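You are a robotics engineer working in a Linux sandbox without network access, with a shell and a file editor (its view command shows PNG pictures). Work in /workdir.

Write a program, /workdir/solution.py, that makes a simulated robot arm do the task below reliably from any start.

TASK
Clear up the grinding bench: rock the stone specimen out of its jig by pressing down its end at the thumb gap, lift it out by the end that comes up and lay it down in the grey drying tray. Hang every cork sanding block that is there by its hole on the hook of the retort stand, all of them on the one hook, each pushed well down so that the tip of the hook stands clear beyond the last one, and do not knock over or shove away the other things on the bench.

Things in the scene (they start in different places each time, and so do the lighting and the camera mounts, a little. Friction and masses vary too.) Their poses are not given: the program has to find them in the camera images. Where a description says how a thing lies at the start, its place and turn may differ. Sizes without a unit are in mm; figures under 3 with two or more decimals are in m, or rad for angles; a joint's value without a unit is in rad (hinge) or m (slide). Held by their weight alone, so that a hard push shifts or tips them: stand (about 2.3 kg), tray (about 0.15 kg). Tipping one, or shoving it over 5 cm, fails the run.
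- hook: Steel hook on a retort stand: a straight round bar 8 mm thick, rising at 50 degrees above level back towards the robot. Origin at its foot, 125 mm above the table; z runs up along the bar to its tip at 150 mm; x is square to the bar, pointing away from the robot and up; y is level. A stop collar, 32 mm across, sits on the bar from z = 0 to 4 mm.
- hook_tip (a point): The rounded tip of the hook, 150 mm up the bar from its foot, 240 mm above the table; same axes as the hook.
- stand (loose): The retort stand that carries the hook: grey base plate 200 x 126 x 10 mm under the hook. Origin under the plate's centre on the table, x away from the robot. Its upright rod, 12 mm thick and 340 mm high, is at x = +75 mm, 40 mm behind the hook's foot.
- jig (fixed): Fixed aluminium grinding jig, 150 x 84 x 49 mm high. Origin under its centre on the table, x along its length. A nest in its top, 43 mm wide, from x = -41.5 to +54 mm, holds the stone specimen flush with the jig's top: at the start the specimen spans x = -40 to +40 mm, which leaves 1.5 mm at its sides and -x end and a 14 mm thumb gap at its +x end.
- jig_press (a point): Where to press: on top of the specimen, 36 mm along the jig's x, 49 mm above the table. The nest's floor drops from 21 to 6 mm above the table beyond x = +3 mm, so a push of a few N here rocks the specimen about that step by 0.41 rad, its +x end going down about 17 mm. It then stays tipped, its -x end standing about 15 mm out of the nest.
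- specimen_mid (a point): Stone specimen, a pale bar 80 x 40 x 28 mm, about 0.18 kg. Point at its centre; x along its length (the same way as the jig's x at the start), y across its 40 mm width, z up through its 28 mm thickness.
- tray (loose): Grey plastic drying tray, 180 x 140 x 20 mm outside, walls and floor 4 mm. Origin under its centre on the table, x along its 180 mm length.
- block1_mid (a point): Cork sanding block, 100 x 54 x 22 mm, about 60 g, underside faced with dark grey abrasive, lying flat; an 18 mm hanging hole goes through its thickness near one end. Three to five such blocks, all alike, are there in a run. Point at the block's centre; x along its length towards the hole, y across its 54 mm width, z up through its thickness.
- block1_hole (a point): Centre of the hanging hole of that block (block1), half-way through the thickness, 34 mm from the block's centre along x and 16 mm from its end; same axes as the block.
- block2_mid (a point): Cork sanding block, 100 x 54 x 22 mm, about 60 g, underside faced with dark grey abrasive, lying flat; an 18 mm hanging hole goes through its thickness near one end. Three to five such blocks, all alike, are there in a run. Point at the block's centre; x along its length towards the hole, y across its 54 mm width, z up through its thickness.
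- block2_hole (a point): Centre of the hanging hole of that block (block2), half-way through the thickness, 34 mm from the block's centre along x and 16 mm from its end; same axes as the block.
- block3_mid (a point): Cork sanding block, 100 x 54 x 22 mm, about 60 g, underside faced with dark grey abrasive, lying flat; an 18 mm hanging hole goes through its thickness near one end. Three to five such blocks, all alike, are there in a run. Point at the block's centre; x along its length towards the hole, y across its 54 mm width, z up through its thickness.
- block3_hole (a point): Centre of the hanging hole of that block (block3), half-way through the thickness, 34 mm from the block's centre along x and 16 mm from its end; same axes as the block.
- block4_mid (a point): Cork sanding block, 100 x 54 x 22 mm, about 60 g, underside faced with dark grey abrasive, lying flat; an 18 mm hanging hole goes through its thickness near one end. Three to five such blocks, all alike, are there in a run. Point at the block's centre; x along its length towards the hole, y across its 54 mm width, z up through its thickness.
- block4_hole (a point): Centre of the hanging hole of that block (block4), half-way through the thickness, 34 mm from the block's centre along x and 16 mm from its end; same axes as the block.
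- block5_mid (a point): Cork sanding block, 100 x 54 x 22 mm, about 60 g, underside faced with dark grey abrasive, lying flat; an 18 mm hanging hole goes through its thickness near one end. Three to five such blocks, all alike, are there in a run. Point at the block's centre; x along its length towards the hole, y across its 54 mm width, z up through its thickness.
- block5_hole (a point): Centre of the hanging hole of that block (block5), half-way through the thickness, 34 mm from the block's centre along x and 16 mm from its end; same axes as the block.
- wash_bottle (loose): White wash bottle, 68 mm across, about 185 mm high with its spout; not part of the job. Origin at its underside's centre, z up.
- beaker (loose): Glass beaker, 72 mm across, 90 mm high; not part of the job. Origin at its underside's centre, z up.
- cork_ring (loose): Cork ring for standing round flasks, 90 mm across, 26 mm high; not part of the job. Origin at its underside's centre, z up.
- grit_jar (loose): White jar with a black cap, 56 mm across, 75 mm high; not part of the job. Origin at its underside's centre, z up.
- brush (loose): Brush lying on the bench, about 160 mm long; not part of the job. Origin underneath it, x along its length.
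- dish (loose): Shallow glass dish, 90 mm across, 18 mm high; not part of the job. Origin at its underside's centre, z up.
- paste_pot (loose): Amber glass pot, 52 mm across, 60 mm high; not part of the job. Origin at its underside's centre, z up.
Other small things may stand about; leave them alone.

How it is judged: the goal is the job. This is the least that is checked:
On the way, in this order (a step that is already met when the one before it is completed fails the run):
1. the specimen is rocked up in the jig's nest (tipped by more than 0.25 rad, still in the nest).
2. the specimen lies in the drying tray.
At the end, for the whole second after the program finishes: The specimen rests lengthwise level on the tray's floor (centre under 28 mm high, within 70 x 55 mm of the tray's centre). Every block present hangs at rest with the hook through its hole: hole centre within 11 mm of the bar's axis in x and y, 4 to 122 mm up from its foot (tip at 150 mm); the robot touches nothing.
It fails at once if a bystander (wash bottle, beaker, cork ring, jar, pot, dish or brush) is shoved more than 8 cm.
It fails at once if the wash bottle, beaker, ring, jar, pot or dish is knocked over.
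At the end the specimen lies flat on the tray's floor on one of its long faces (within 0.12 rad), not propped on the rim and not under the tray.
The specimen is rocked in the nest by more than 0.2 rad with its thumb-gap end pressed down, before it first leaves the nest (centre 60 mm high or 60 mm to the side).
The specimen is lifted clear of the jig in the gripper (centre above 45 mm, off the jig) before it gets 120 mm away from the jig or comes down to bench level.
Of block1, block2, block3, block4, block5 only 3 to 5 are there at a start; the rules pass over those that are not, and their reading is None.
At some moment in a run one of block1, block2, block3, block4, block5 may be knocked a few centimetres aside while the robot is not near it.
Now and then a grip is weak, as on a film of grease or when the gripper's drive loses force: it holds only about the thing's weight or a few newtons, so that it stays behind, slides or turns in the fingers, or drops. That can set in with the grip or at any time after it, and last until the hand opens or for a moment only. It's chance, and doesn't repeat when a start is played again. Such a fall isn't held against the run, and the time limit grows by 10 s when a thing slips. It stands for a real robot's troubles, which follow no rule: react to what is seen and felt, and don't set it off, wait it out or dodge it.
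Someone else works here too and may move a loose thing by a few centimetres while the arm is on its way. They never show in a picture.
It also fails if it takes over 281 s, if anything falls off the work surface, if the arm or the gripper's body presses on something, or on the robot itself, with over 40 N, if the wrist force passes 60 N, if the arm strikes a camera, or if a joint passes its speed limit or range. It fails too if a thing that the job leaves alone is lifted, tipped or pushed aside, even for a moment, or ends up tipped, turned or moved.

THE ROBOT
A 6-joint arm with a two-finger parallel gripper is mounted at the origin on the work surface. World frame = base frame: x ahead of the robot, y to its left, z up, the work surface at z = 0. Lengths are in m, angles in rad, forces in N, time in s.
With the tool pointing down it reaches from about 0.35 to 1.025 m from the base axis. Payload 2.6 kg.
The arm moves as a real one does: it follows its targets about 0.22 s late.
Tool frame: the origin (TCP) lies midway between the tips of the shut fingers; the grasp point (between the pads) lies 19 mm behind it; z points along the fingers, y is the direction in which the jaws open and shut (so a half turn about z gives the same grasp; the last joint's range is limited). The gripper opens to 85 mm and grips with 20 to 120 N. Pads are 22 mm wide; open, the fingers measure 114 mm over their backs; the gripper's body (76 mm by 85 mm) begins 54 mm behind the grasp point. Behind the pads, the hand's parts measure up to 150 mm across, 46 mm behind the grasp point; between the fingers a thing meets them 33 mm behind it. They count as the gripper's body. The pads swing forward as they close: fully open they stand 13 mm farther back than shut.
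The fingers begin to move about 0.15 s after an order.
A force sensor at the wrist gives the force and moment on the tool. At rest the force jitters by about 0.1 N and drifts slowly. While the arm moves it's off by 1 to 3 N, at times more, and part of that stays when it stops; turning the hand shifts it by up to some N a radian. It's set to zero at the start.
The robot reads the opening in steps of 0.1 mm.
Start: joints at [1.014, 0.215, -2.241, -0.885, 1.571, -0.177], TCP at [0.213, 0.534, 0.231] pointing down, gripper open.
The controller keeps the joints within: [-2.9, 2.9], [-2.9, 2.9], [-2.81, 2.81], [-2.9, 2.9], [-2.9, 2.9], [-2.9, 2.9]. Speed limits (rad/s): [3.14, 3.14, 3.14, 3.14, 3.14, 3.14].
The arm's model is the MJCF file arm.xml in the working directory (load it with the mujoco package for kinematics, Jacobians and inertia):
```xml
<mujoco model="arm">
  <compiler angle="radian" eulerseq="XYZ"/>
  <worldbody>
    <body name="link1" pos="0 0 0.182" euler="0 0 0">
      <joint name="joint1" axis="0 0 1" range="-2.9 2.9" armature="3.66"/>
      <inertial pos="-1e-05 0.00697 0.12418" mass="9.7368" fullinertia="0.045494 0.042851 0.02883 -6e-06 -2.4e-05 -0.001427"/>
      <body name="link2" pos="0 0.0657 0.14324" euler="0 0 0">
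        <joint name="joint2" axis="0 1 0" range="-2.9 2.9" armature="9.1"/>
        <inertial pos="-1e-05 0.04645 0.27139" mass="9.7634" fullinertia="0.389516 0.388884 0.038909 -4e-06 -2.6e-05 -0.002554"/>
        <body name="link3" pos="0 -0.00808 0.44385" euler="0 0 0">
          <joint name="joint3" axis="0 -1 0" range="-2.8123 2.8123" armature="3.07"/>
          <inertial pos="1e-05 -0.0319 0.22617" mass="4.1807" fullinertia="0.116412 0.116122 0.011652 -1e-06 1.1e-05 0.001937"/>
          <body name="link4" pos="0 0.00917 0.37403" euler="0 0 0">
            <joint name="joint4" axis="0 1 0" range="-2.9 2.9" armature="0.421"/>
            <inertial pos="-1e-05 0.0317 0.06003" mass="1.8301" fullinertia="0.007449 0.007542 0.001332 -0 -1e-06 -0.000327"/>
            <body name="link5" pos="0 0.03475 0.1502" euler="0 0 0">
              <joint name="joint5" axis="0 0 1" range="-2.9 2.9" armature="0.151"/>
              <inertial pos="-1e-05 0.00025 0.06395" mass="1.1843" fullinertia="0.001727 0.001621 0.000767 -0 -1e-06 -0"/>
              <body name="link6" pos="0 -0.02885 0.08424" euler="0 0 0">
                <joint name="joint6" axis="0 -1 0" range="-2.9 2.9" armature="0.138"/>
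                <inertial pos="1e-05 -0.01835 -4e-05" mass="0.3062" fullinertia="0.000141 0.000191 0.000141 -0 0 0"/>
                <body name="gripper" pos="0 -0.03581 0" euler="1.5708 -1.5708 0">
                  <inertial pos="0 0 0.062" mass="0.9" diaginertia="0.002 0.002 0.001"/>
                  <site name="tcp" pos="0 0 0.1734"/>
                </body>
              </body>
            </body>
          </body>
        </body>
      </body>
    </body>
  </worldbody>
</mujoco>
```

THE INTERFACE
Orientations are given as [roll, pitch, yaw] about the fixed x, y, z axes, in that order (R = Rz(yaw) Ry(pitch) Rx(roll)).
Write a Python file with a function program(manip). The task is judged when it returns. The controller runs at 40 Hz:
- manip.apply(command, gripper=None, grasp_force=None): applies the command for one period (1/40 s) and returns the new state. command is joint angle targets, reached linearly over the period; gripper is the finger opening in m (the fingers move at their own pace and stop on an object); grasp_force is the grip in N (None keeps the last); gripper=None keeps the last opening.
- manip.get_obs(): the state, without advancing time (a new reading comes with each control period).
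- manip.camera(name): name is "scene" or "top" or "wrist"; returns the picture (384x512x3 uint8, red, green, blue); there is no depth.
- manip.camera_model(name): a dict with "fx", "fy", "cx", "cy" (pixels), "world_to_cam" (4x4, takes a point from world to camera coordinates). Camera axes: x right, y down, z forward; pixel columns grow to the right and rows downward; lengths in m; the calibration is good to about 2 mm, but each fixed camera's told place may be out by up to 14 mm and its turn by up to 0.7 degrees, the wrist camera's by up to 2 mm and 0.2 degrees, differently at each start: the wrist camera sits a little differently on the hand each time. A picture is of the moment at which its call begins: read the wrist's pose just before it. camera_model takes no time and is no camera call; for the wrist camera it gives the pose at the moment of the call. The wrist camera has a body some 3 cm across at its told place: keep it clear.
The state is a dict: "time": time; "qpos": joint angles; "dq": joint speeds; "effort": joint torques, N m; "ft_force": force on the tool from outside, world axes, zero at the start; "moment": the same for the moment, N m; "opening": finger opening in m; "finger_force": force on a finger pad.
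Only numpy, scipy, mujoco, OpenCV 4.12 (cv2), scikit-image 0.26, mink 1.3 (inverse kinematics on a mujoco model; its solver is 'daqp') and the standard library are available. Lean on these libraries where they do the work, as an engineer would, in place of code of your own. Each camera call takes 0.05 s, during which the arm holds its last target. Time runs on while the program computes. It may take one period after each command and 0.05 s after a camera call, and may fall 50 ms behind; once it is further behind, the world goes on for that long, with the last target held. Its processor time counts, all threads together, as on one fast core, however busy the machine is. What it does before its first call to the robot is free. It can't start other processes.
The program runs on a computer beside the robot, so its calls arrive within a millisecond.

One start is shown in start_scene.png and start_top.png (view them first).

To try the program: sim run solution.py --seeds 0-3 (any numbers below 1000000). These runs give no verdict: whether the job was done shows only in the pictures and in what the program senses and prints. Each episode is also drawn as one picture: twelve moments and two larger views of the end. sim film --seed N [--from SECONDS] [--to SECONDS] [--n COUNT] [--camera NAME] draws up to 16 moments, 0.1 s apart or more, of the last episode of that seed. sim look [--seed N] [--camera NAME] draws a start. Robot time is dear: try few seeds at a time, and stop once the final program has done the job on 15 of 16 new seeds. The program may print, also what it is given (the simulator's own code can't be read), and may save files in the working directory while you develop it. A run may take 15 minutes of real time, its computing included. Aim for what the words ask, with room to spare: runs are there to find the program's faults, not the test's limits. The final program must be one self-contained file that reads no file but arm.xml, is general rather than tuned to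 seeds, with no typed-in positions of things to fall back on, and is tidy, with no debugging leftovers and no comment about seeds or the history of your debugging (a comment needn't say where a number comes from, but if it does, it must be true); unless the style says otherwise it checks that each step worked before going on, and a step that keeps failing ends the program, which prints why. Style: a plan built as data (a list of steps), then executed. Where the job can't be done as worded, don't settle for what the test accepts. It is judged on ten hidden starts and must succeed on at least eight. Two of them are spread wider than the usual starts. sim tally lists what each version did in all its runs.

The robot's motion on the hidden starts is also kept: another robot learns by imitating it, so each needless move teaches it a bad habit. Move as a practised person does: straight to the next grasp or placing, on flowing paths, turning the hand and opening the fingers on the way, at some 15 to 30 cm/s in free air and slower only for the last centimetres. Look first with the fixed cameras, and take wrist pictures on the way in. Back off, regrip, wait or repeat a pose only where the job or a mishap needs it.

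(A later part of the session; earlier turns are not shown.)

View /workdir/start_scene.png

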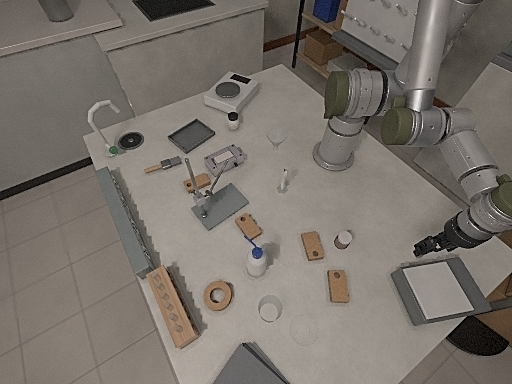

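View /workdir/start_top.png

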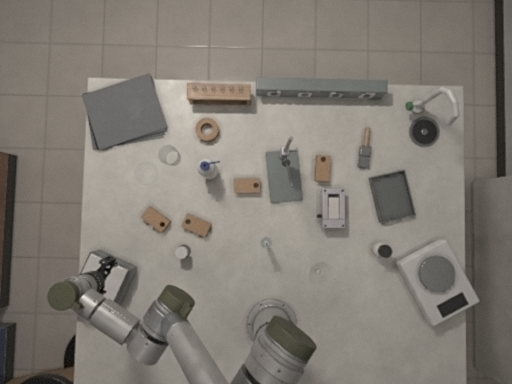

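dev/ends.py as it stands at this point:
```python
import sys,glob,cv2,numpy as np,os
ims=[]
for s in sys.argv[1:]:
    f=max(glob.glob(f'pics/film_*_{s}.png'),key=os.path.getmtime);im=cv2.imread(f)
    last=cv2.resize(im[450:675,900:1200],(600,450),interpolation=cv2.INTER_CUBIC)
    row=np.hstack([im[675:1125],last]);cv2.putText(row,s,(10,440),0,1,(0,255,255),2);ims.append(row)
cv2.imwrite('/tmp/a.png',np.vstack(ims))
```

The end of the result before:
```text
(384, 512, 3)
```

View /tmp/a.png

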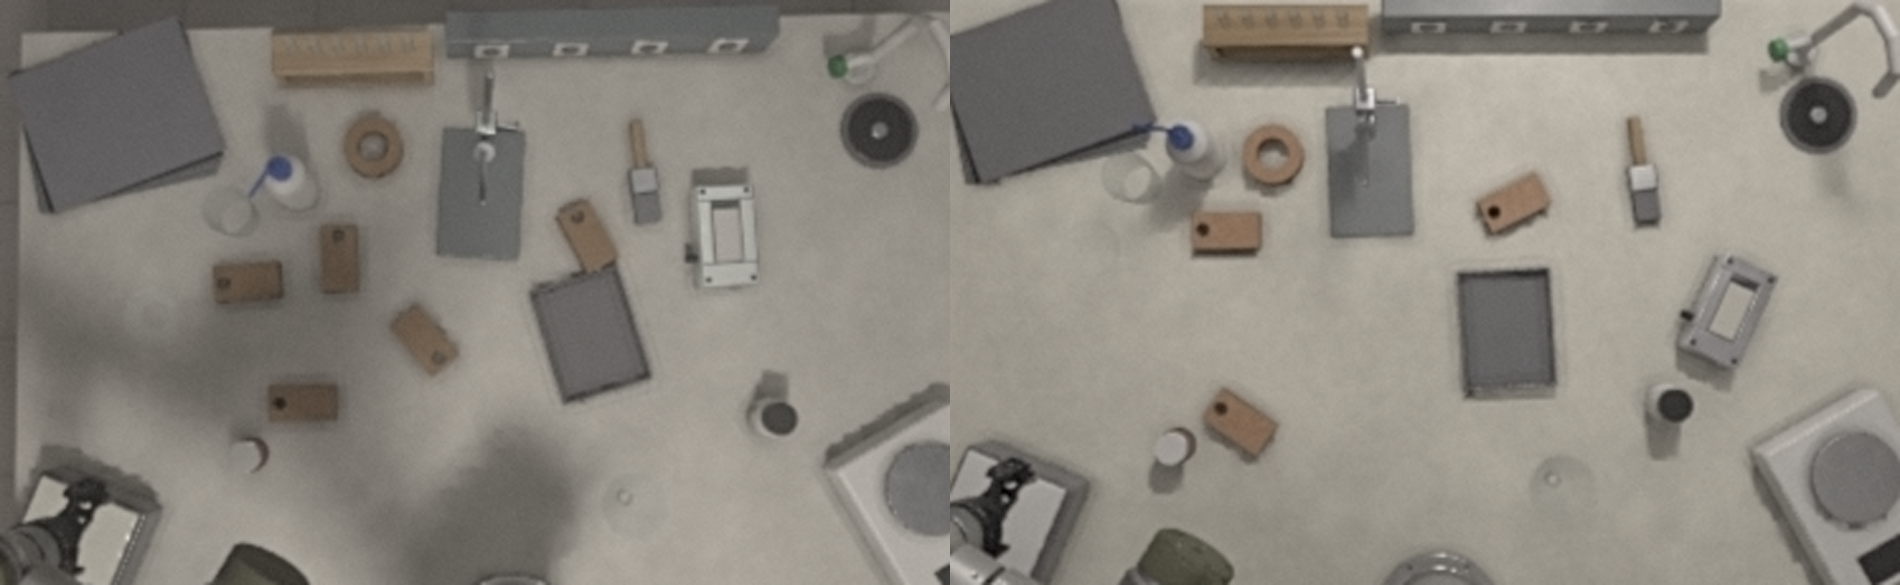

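```bash
cd /workdir && md5sum solution.py; sim run solution.py --seeds 208-211 && python dev/ends.py 208 209 210 211
```

View /tmp/a.png

```text
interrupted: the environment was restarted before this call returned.
```

```text
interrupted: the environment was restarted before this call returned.
```

Call bash:
```json
{"restart": true}
```

```bash
cd /workdir; md5sum solution.py; ls -lt --time-style=full-iso pics | head -12; timeout 20 sim tally | tail -30; pgrep -af "sim run"
```

```text
408208c9b147a234d39587d4039c8fad  solution.py
total 102376
-rw-r--r-- 1 agent agent  237767 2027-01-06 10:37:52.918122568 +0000 look_5.png
-rw-r--r-- 1 agent agent  236821 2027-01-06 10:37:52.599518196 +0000 look_4.png
-rw-r--r-- 1 agent agent 1062835 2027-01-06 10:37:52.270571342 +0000 part_6_205.png
-rw-r--r-- 1 agent agent 1935443 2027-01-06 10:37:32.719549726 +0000 film_74_207.png
-rw-r--r-- 1 agent agent 1961981 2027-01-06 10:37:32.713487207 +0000 film_74_206.png
-rw-r--r-- 1 agent agent 1938750 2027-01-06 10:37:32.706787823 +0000 film_74_205.png
-rw-r--r-- 1 agent agent 1911886 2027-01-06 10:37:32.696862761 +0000 film_74_204.png
-rw-r--r-- 1 agent agent 1228848 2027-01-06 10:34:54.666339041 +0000 part_5_200.png
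-rw-r--r-- 1 agent agent 1922707 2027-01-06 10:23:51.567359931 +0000 film_70_202.png
-rw-r--r-- 1 agent agent 1961045 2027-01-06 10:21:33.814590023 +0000 film_69_200.png
-rw-r--r-- 1 agent agent 1920757 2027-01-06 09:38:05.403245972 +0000 film_68_202.png
versions 1-19: 52 runs
version 20, dev/run.py: 1 runs, on seeds 102; peak wrist force 15 N, highest fall 146 mm, largest shift of a thing to be left alone 0 mm
version 21, dev/run.py: 1 runs, on seeds 102; peak wrist force 15 N, highest fall 149 mm, largest shift of a thing to be left alone 0 mm
version 22, dev/run.py: 1 runs, on seeds 102; peak wrist force 14 N, highest fall 12 mm, largest shift of a thing to be left alone 0 mm
version 23, dev/run.py: 1 runs, on seeds 102; peak wrist force 15 N, highest fall 12 mm, largest shift of a thing to be left alone 0 mm
version 24, dev/run.py: 1 runs, on seeds 102; peak wrist force 16 N, highest fall 11 mm, largest shift of a thing to be left alone 0 mm
version 25, dev/run.py: 1 runs, on seeds 106; peak wrist force 50 N, highest fall 16 mm, largest shift of a thing to be left alone 0 mm
version 26, dev/run.py: 3 runs, on seeds 106-108; peak wrist force 17 N, highest fall 15 mm, largest shift of a thing to be left alone 0 mm
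version 27, dev/run_t.py: 1 runs, on seeds 107; peak wrist force 2 N, highest fall 0 mm, largest shift of a thing to be left alone 0 mm
version 28, solution.py: 4 runs, on seeds 200-203; peak wrist force 24 N, highest fall 11 mm, largest shift of a thing to be left alone 0 mm
version 29, dev/run.py: 2 runs, on seeds 200,202; peak wrist force 16 N, highest fall 2 mm, largest shift of a thing to be left alone 0 mm
version 30, dev/run.py: 2 runs, on seeds 200,202; peak wrist force 16 N, highest fall 14 mm, largest shift of a thing to be left alone 0 mm
version 31, solution.py as it stands: 8 runs, on seeds 204-211; peak wrist force 17 N, highest fall 121 mm
```

```bash
cd /workdir && grep -l "seed 208" /tmp/bash_jobs.*/*/stdout 2>/dev/null | xargs -r cat; echo ---; timeout 10 sim tally | tail -4; echo ---; timeout 270 sim run solution.py --seeds 208-211 && python dev/ends.py 208 209 210 211
```

```text
408208c9b147a234d39587d4039c8fad  solution.py
seed 208: ran (35.41 s, 1.58 s of it while the program computed)
  peaks (forces smoothed over 0.04 s; joint_speed as a share of its limit): {'wrist_N': 16.23, 'joint_speed': 0.64}
  printed:
    Done: the specimen is in the tray and 3 blocks are on the hook.
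---
version 28, solution.py: 4 runs, on seeds 200-203; peak wrist force 24 N, highest fall 11 mm, largest shift of a thing to be left alone 0 mm
version 29, dev/run.py: 2 runs, on seeds 200,202; peak wrist force 16 N, highest fall 2 mm, largest shift of a thing to be left alone 0 mm
version 30, dev/run.py: 2 runs, on seeds 200,202; peak wrist force 16 N, highest fall 14 mm, largest shift of a thing to be left alone 0 mm
version 31, solution.py as it stands: 8 runs, on seeds 204-211; peak wrist force 17 N, highest fall 121 mm
---
seed 208: ran (35.66 s, 1.88 s of it while the program computed)
  peaks (forces smoothed over 0.04 s; joint_speed as a share of its limit): {'wrist_N': 16.24, 'joint_speed': 0.64}
  printed:
    Done: the specimen is in the tray and 3 blocks are on the hook.
seed 209: ran (97.06 s, 4.46 s of it while the program computed)
  peaks (forces smoothed over 0.04 s; joint_speed as a share of its limit): {'wrist_N': 15.58, 'joint_speed': 0.64}
  printed:
    46.7 s, hang block 4: the block fell beside the hook
    53.9 s, hang block 4: the corrected move is out of reach
    60.1 s, hang block 4: the block fell beside the hook
    65.4 s, hang block 4: it slipped out of the fingers
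    81.3 s, pick block 5: the block first had to be moved into the open
    Done: the specimen is in the tray and 5 blocks are on the hook.
seed 210: ran (39.54 s, 1.97 s of it while the program computed)
  peaks (forces smoothed over 0.04 s; joint_speed as a share of its limit): {'wrist_N': 16.94, 'joint_speed': 0.64}; upsets: ['tray was moved 23 mm at 4.0 s']
  printed:
    Done: the specimen is in the tray and 3 blocks are on the hook.
seed 211: ran (60.12 s, 2.29 s of it while the program computed)
  peaks (forces smoothed over 0.04 s; joint_speed as a share of its limit): {'wrist_N': 8.52, 'joint_speed': 0.64}; upsets: ['tray was moved 22 mm at 4.8 s', 'block5 knocked at 28.1 s']
  printed:
    40.9 s, hang block 4: it slipped out of the fingers
    Done: the specimen is in the tray and 5 blocks are on the hook.
seed 208 drawn, picture: /workdir/pics/film_82_208.png
seed 209 drawn, picture: /workdir/pics/film_82_209.png
seed 210 drawn, picture: /workdir/pics/film_82_210.png
seed 211 drawn, picture: /workdir/pics/film_82_211.png
4 run
```

```bash
cd /workdir && cp /tmp/a.png /tmp/b.png; (timeout 270 sim run solution.py --seeds 212-215 > /tmp/r1.txt 2>&1; timeout 240 sim run solution.py --seeds 216-219 > /tmp/r2.txt 2>&1; touch /tmp/r_done) > /dev/null 2>&1 & echo started
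```

View /tmp/a.png

```text
started
```

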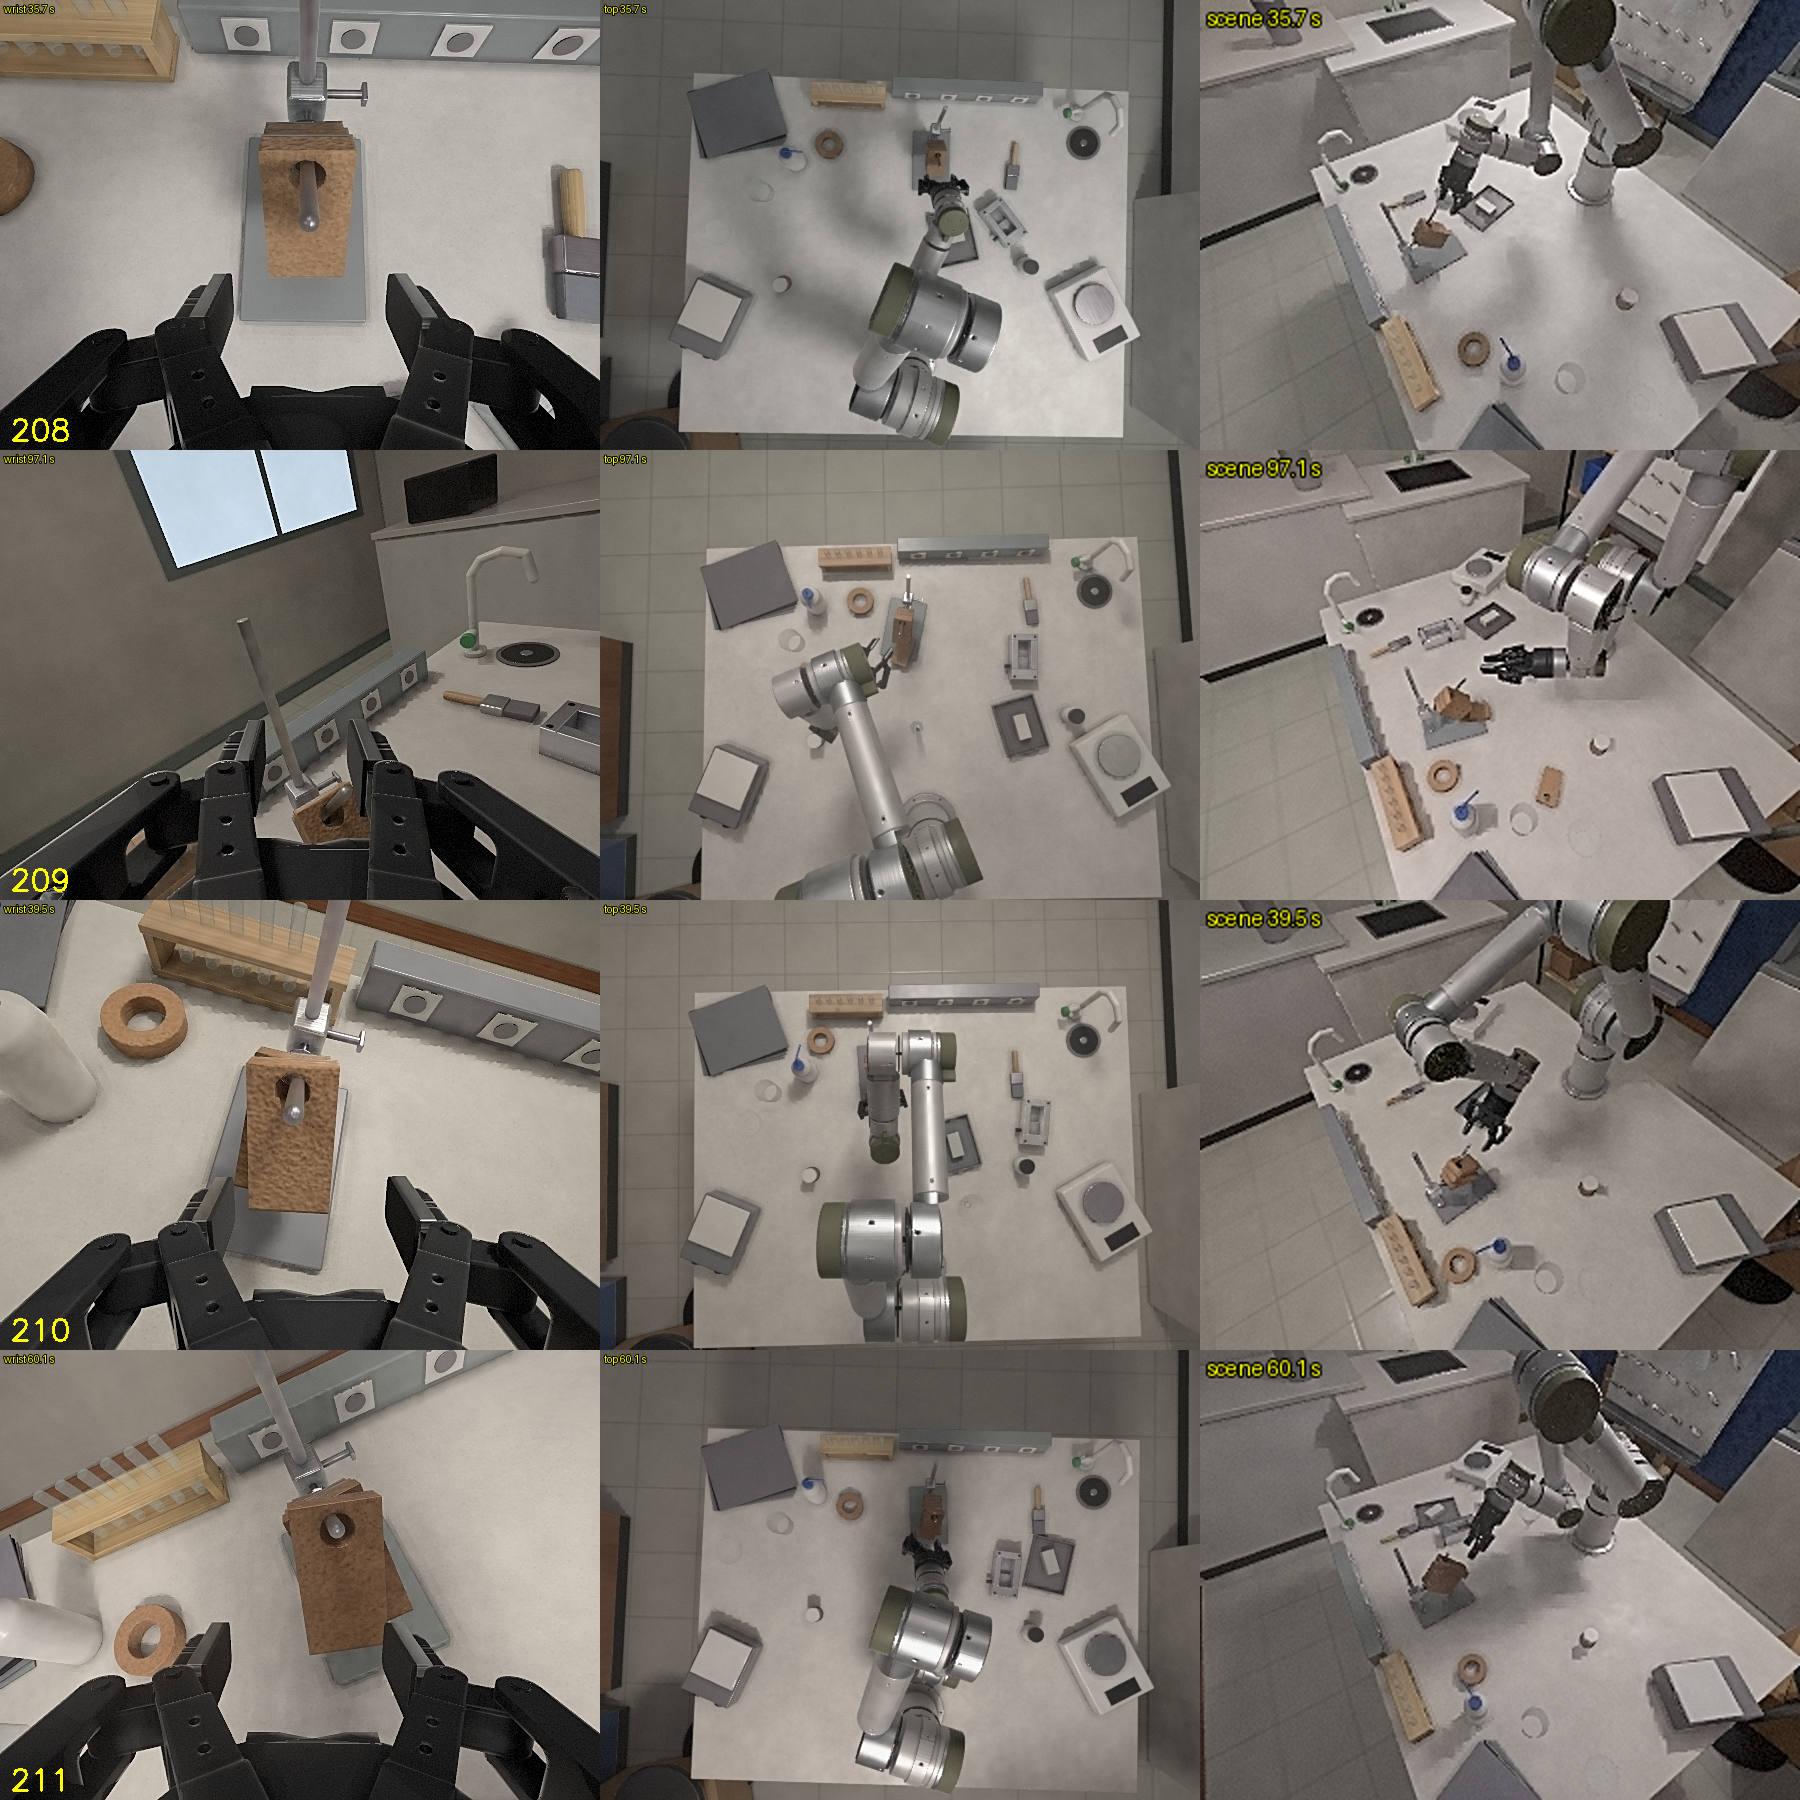

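View /workdir/pics/film_82_209.png

```bash
cd /workdir && for i in $(seq 100); do [ -f /tmp/r2.txt ] && break; sleep 2; done; cat /tmp/r1.txt; python dev/ends.py 212 213 214 215
```

View /tmp/a.png

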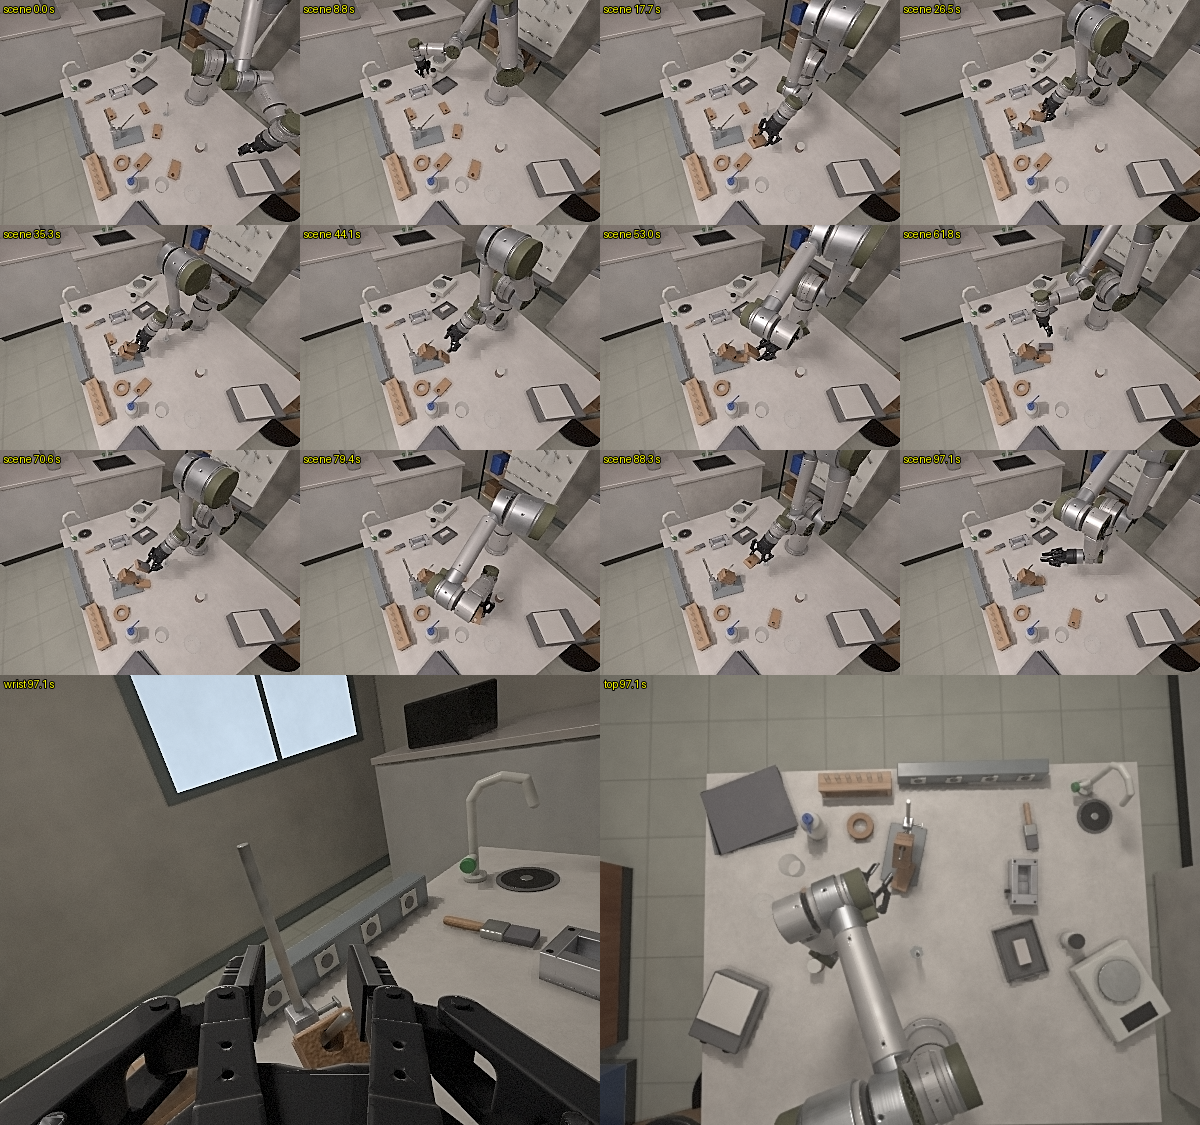

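```text
seed 212: ran (50.18 s, 2.28 s of it while the program computed)
  peaks (forces smoothed over 0.04 s; joint_speed as a share of its limit): {'wrist_N': 18.15, 'joint_speed': 0.64}
  printed:
    23.7 s, hang block 2: it slipped out of the fingers
    Done: the specimen is in the tray and 4 blocks are on the hook.
seed 213: ran (70.86 s, 2.76 s of it while the program computed)
  peaks (forces smoothed over 0.04 s; joint_speed as a share of its limit): {'wrist_N': 8.64, 'joint_speed': 0.65}
  printed:
    59.2 s, pick block 5: the block first had to be moved into the open
    Done: the specimen is in the tray and 5 blocks are on the hook.
seed 214: ran (44.38 s, 1.65 s of it while the program computed)
  peaks (forces smoothed over 0.04 s; joint_speed as a share of its limit): {'wrist_N': 13.42, 'joint_speed': 0.64}; upsets: ['tray was moved 24 mm at 3.8 s', 'block5 knocked at 21.9 s']
  printed:
    Done: the specimen is in the tray and 3 blocks are on the hook.
seed 215: ran (43.87 s, 2.02 s of it while the program computed)
  peaks (forces smoothed over 0.04 s; joint_speed as a share of its limit): {'wrist_N': 10.72, 'joint_speed': 0.64}; upsets: ['tray was moved 25 mm at 4.8 s']
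  printed:
    Done: the specimen is in the tray and 4 blocks are on the hook.
seed 212 drawn, picture: /workdir/pics/film_86_212.png
seed 213 drawn, picture: /workdir/pics/film_86_213.png
seed 214 drawn, picture: /workdir/pics/film_86_214.png
seed 215 drawn, picture: /workdir/pics/film_86_215.png
4 run
```

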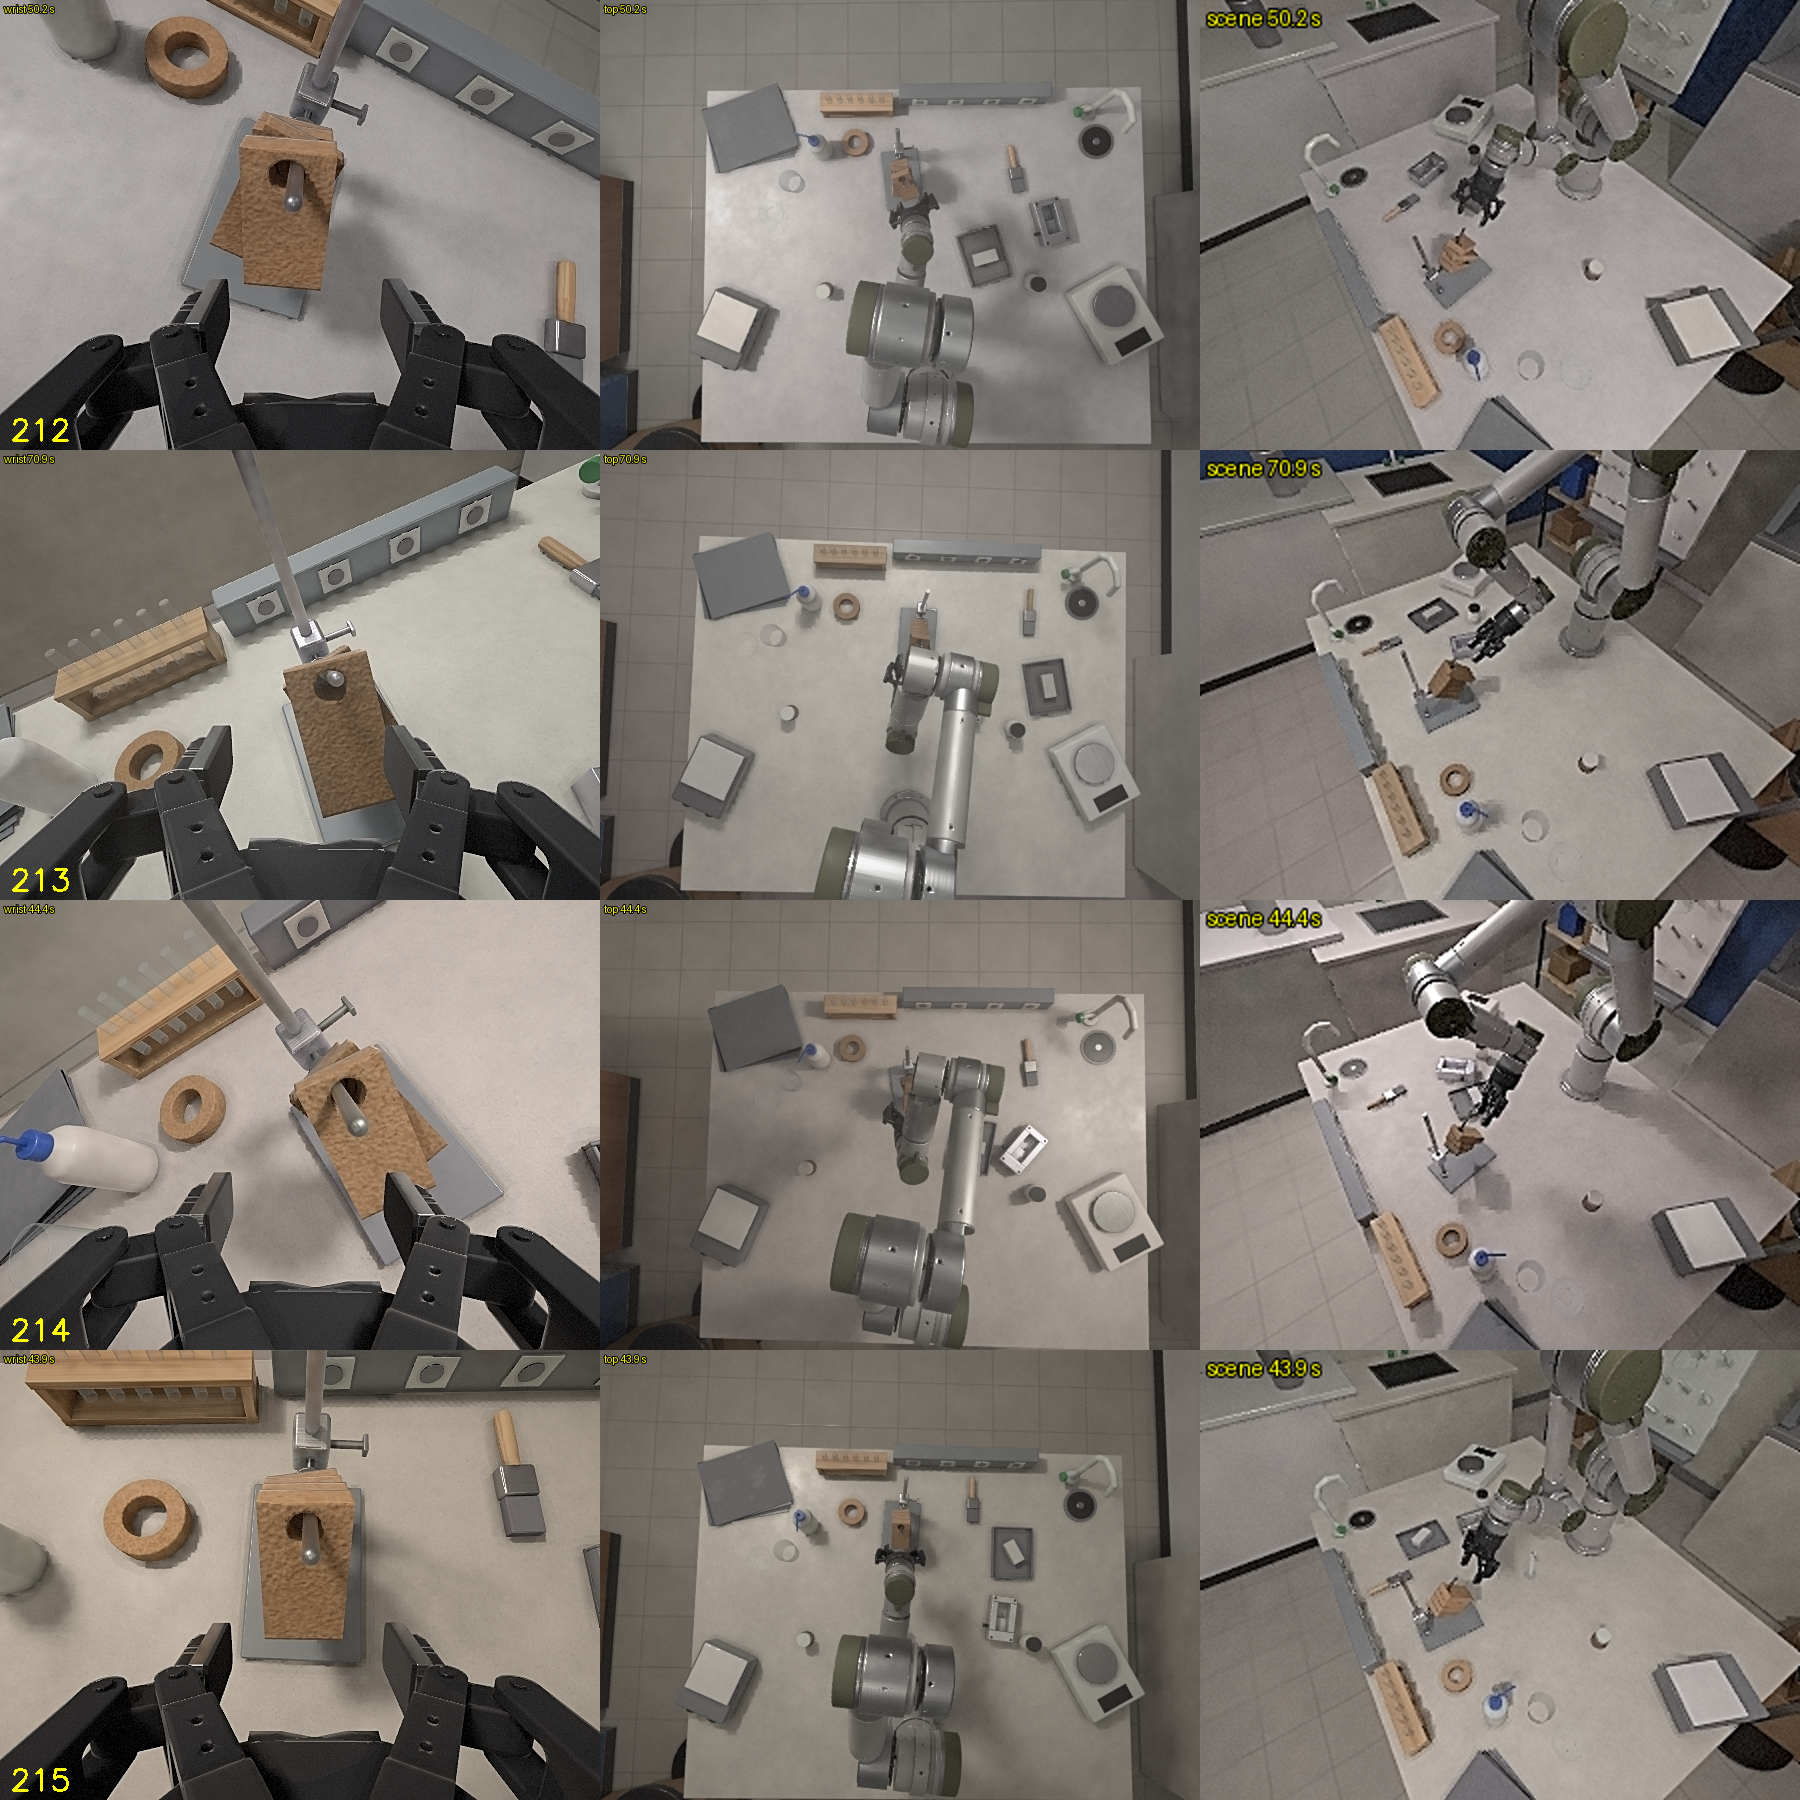

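```bash
cd /workdir && for i in $(seq 110); do [ -f /tmp/r_done ] && break; sleep 2; done; cat /tmp/r2.txt; python dev/ends.py 216 217 218 219; timeout 10 sim tally | tail -1; md5sum solution.py; grep -nE "print\(|open\(|seed|debug|TODO" solution.py
```

View /tmp/a.png

View /workdir/pics/film_86_214.png

```text
seed 216: ran (53.58 s, 2.26 s of it while the program computed)
  peaks (forces smoothed over 0.04 s; joint_speed as a share of its limit): {'wrist_N': 13.82, 'joint_speed': 0.64}; upsets: ['tray was moved 17 mm at 4.0 s', 'block5 knocked at 18.2 s']
  printed:
    23.8 s, pick block 2: the corrected move is out of reach
    Done: the specimen is in the tray and 4 blocks are on the hook.
seed 217: ran (53.77 s, 2.22 s of it while the program computed)
  peaks (forces smoothed over 0.04 s; joint_speed as a share of its limit): {'wrist_N': 12.83, 'joint_speed': 0.64}; upsets: ['block1 knocked at 19.9 s']
  printed:
    Done: the specimen is in the tray and 5 blocks are on the hook.
seed 218: ran (42.78 s, 1.38 s of it while the program computed)
  peaks (forces smoothed over 0.04 s; joint_speed as a share of its limit): {'wrist_N': 11.69, 'joint_speed': 0.64}; upsets: ['tray was moved 30 mm at 3.7 s', 'block2 knocked at 14.2 s']
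  printed:
    Done: the specimen is in the tray and 3 blocks are on the hook.
seed 219: ran (57.43 s, 2.38 s of it while the program computed)
  peaks (forces smoothed over 0.04 s; joint_speed as a share of its limit): {'wrist_N': 12.44, 'joint_speed': 0.64}; upsets: ['tray was moved 19 mm at 4.2 s', 'block4 knocked at 25.4 s']
  printed:
    16.7 s, hang block 1: it slipped out of the fingers
    28.7 s, hang block 2: it slipped out of the fingers
    Done: the specimen is in the tray and 4 blocks are on the hook.
seed 216 drawn, picture: /workdir/pics/film_90_216.png
seed 217 drawn, picture: /workdir/pics/film_90_217.png
seed 218 drawn, picture: /workdir/pics/film_90_218.png
seed 219 drawn, picture: /workdir/pics/film_90_219.png
4 run
version 31, solution.py as it stands: 20 runs, on seeds 204-219; peak wrist force 18 N, highest fall 121 mm
408208c9b147a234d39587d4039c8fad  solution.py
1943:            print(f"{robot.state['time']:.1f} s, {step.name}: {why}")
1945:                print(f"Giving up: cannot {step.name}.")
1948:    print(f"Done: the specimen is in the tray and {len(bench.hung)} blocks are on the hook.")
1957:        print(f"Giving up: {why}.")
```

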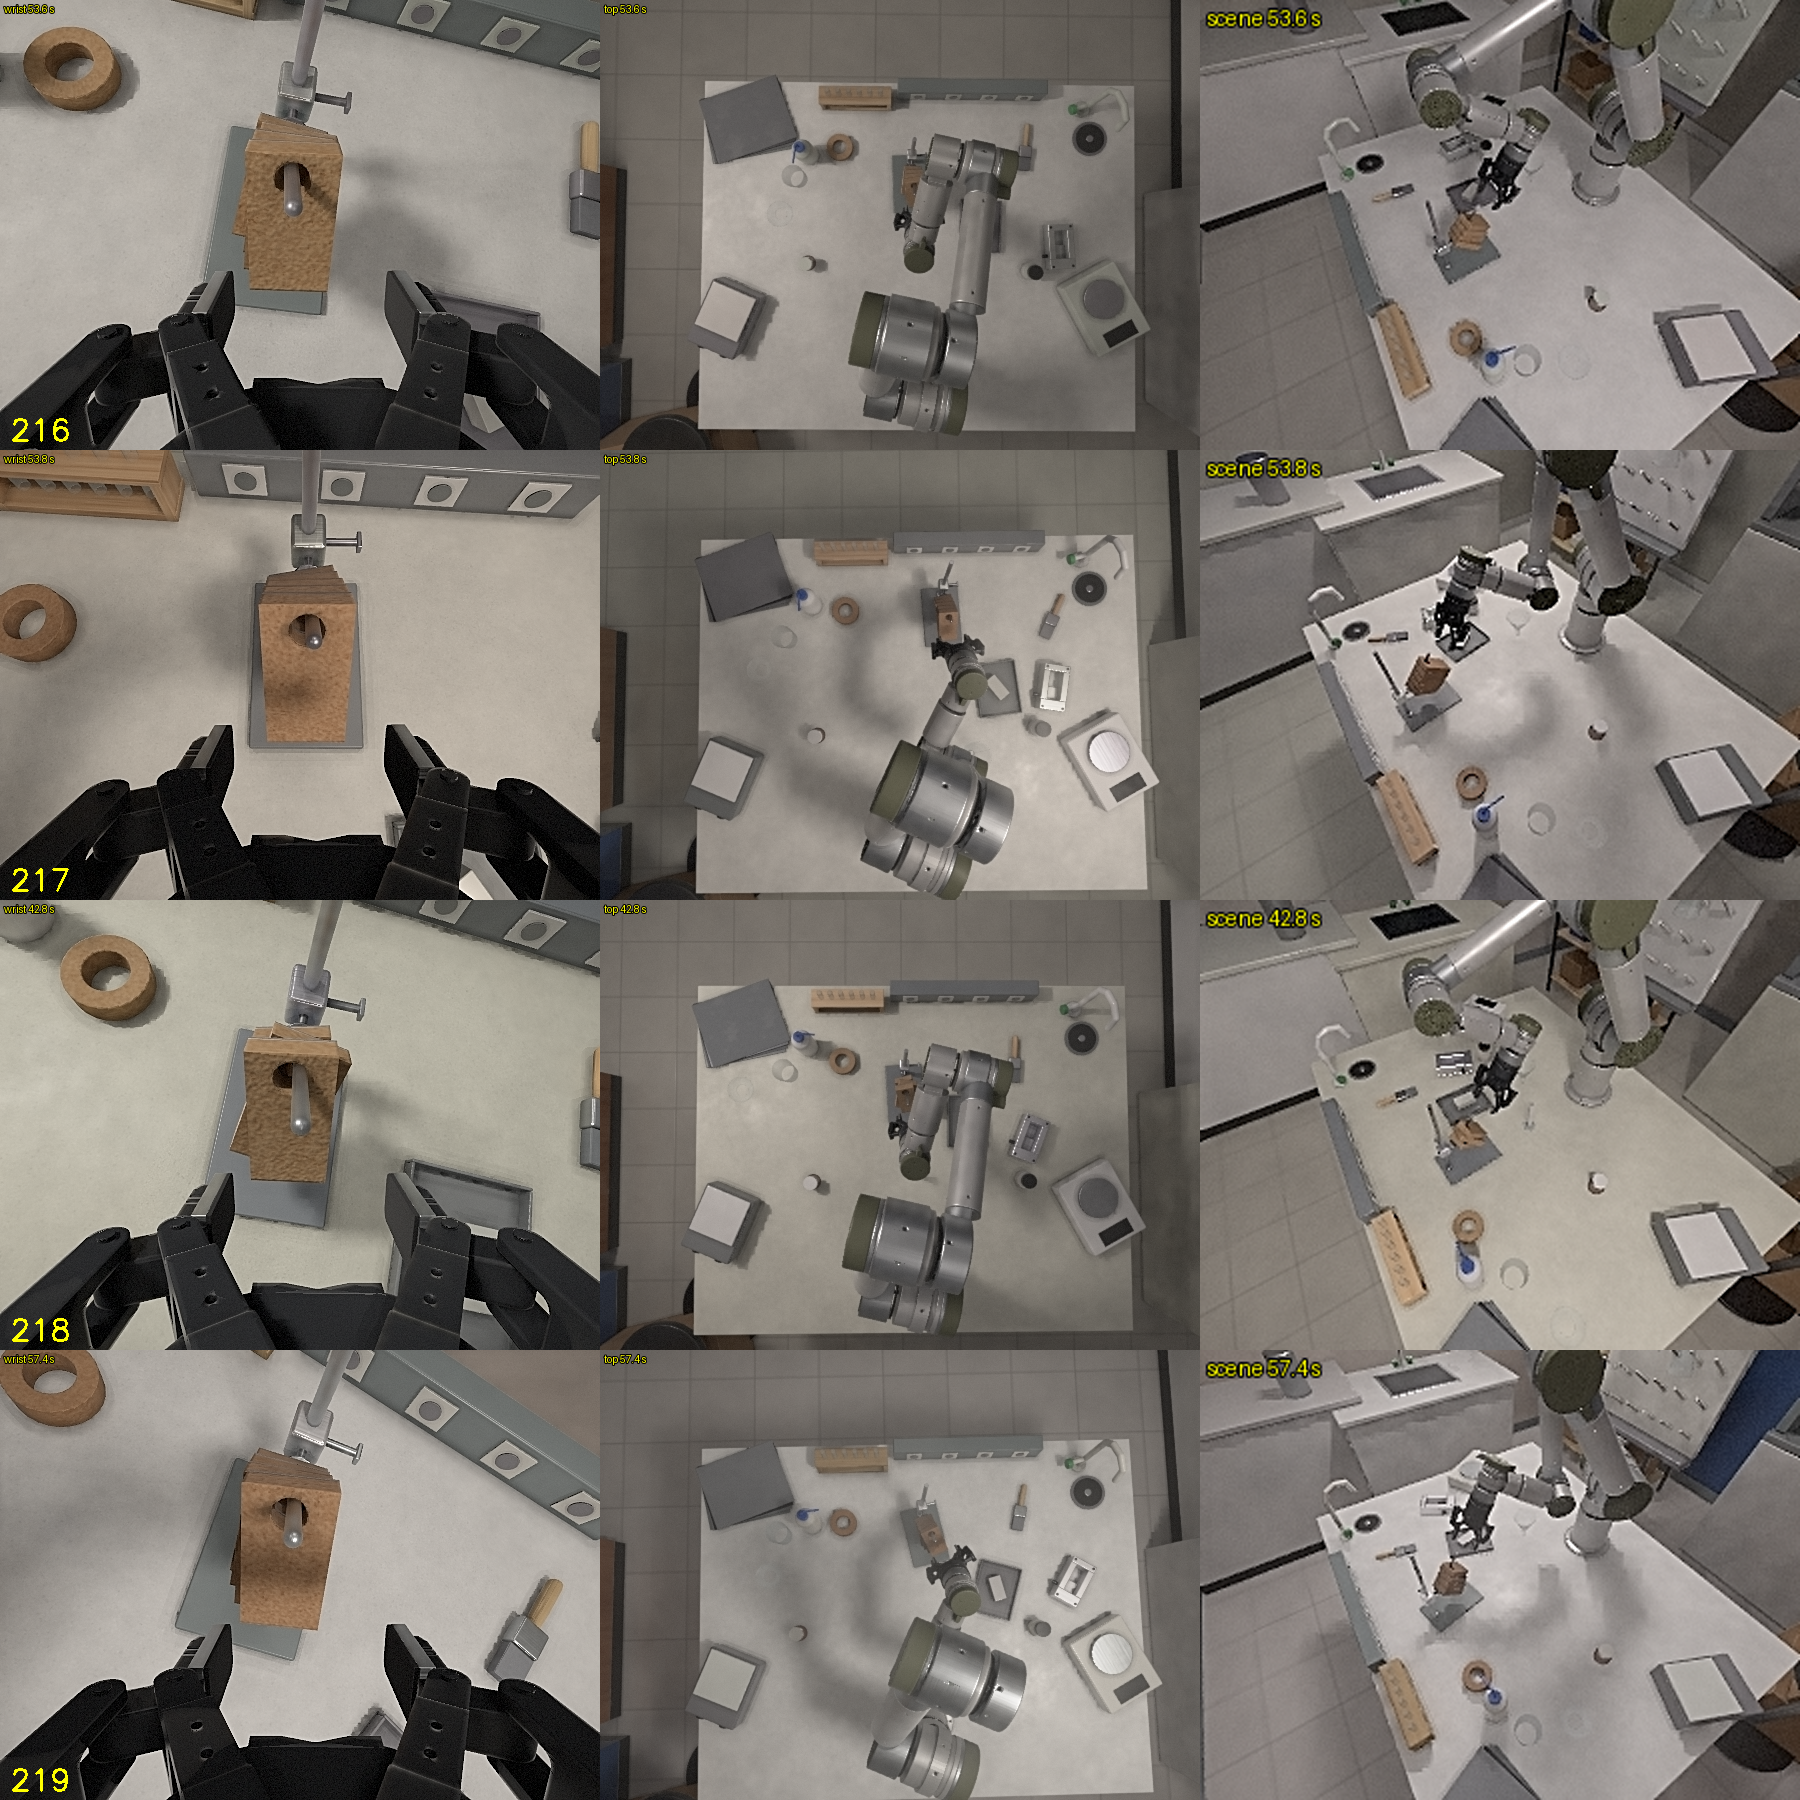

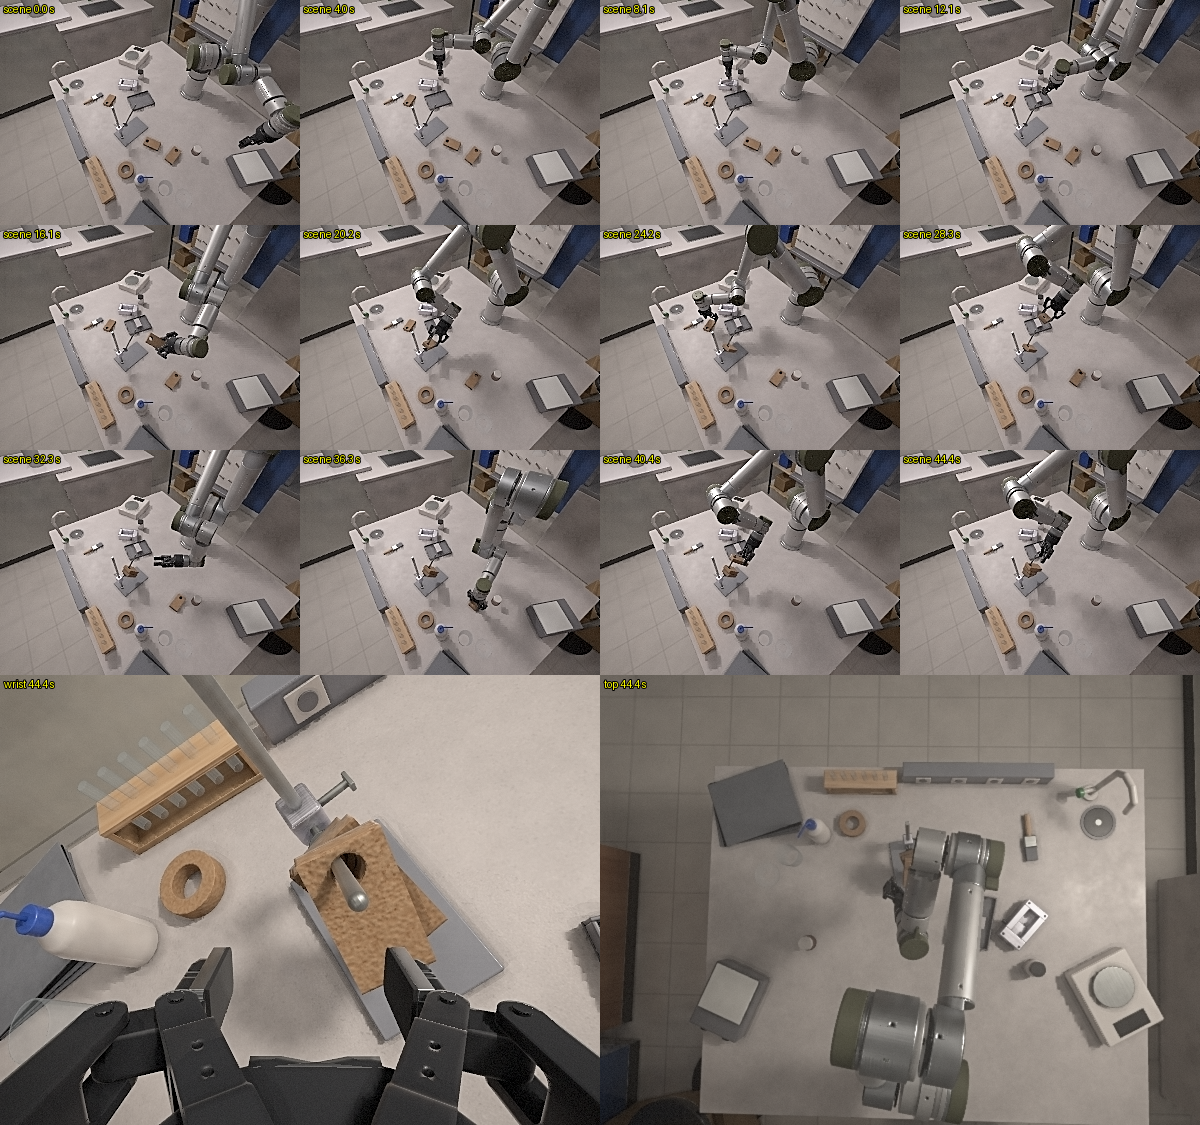

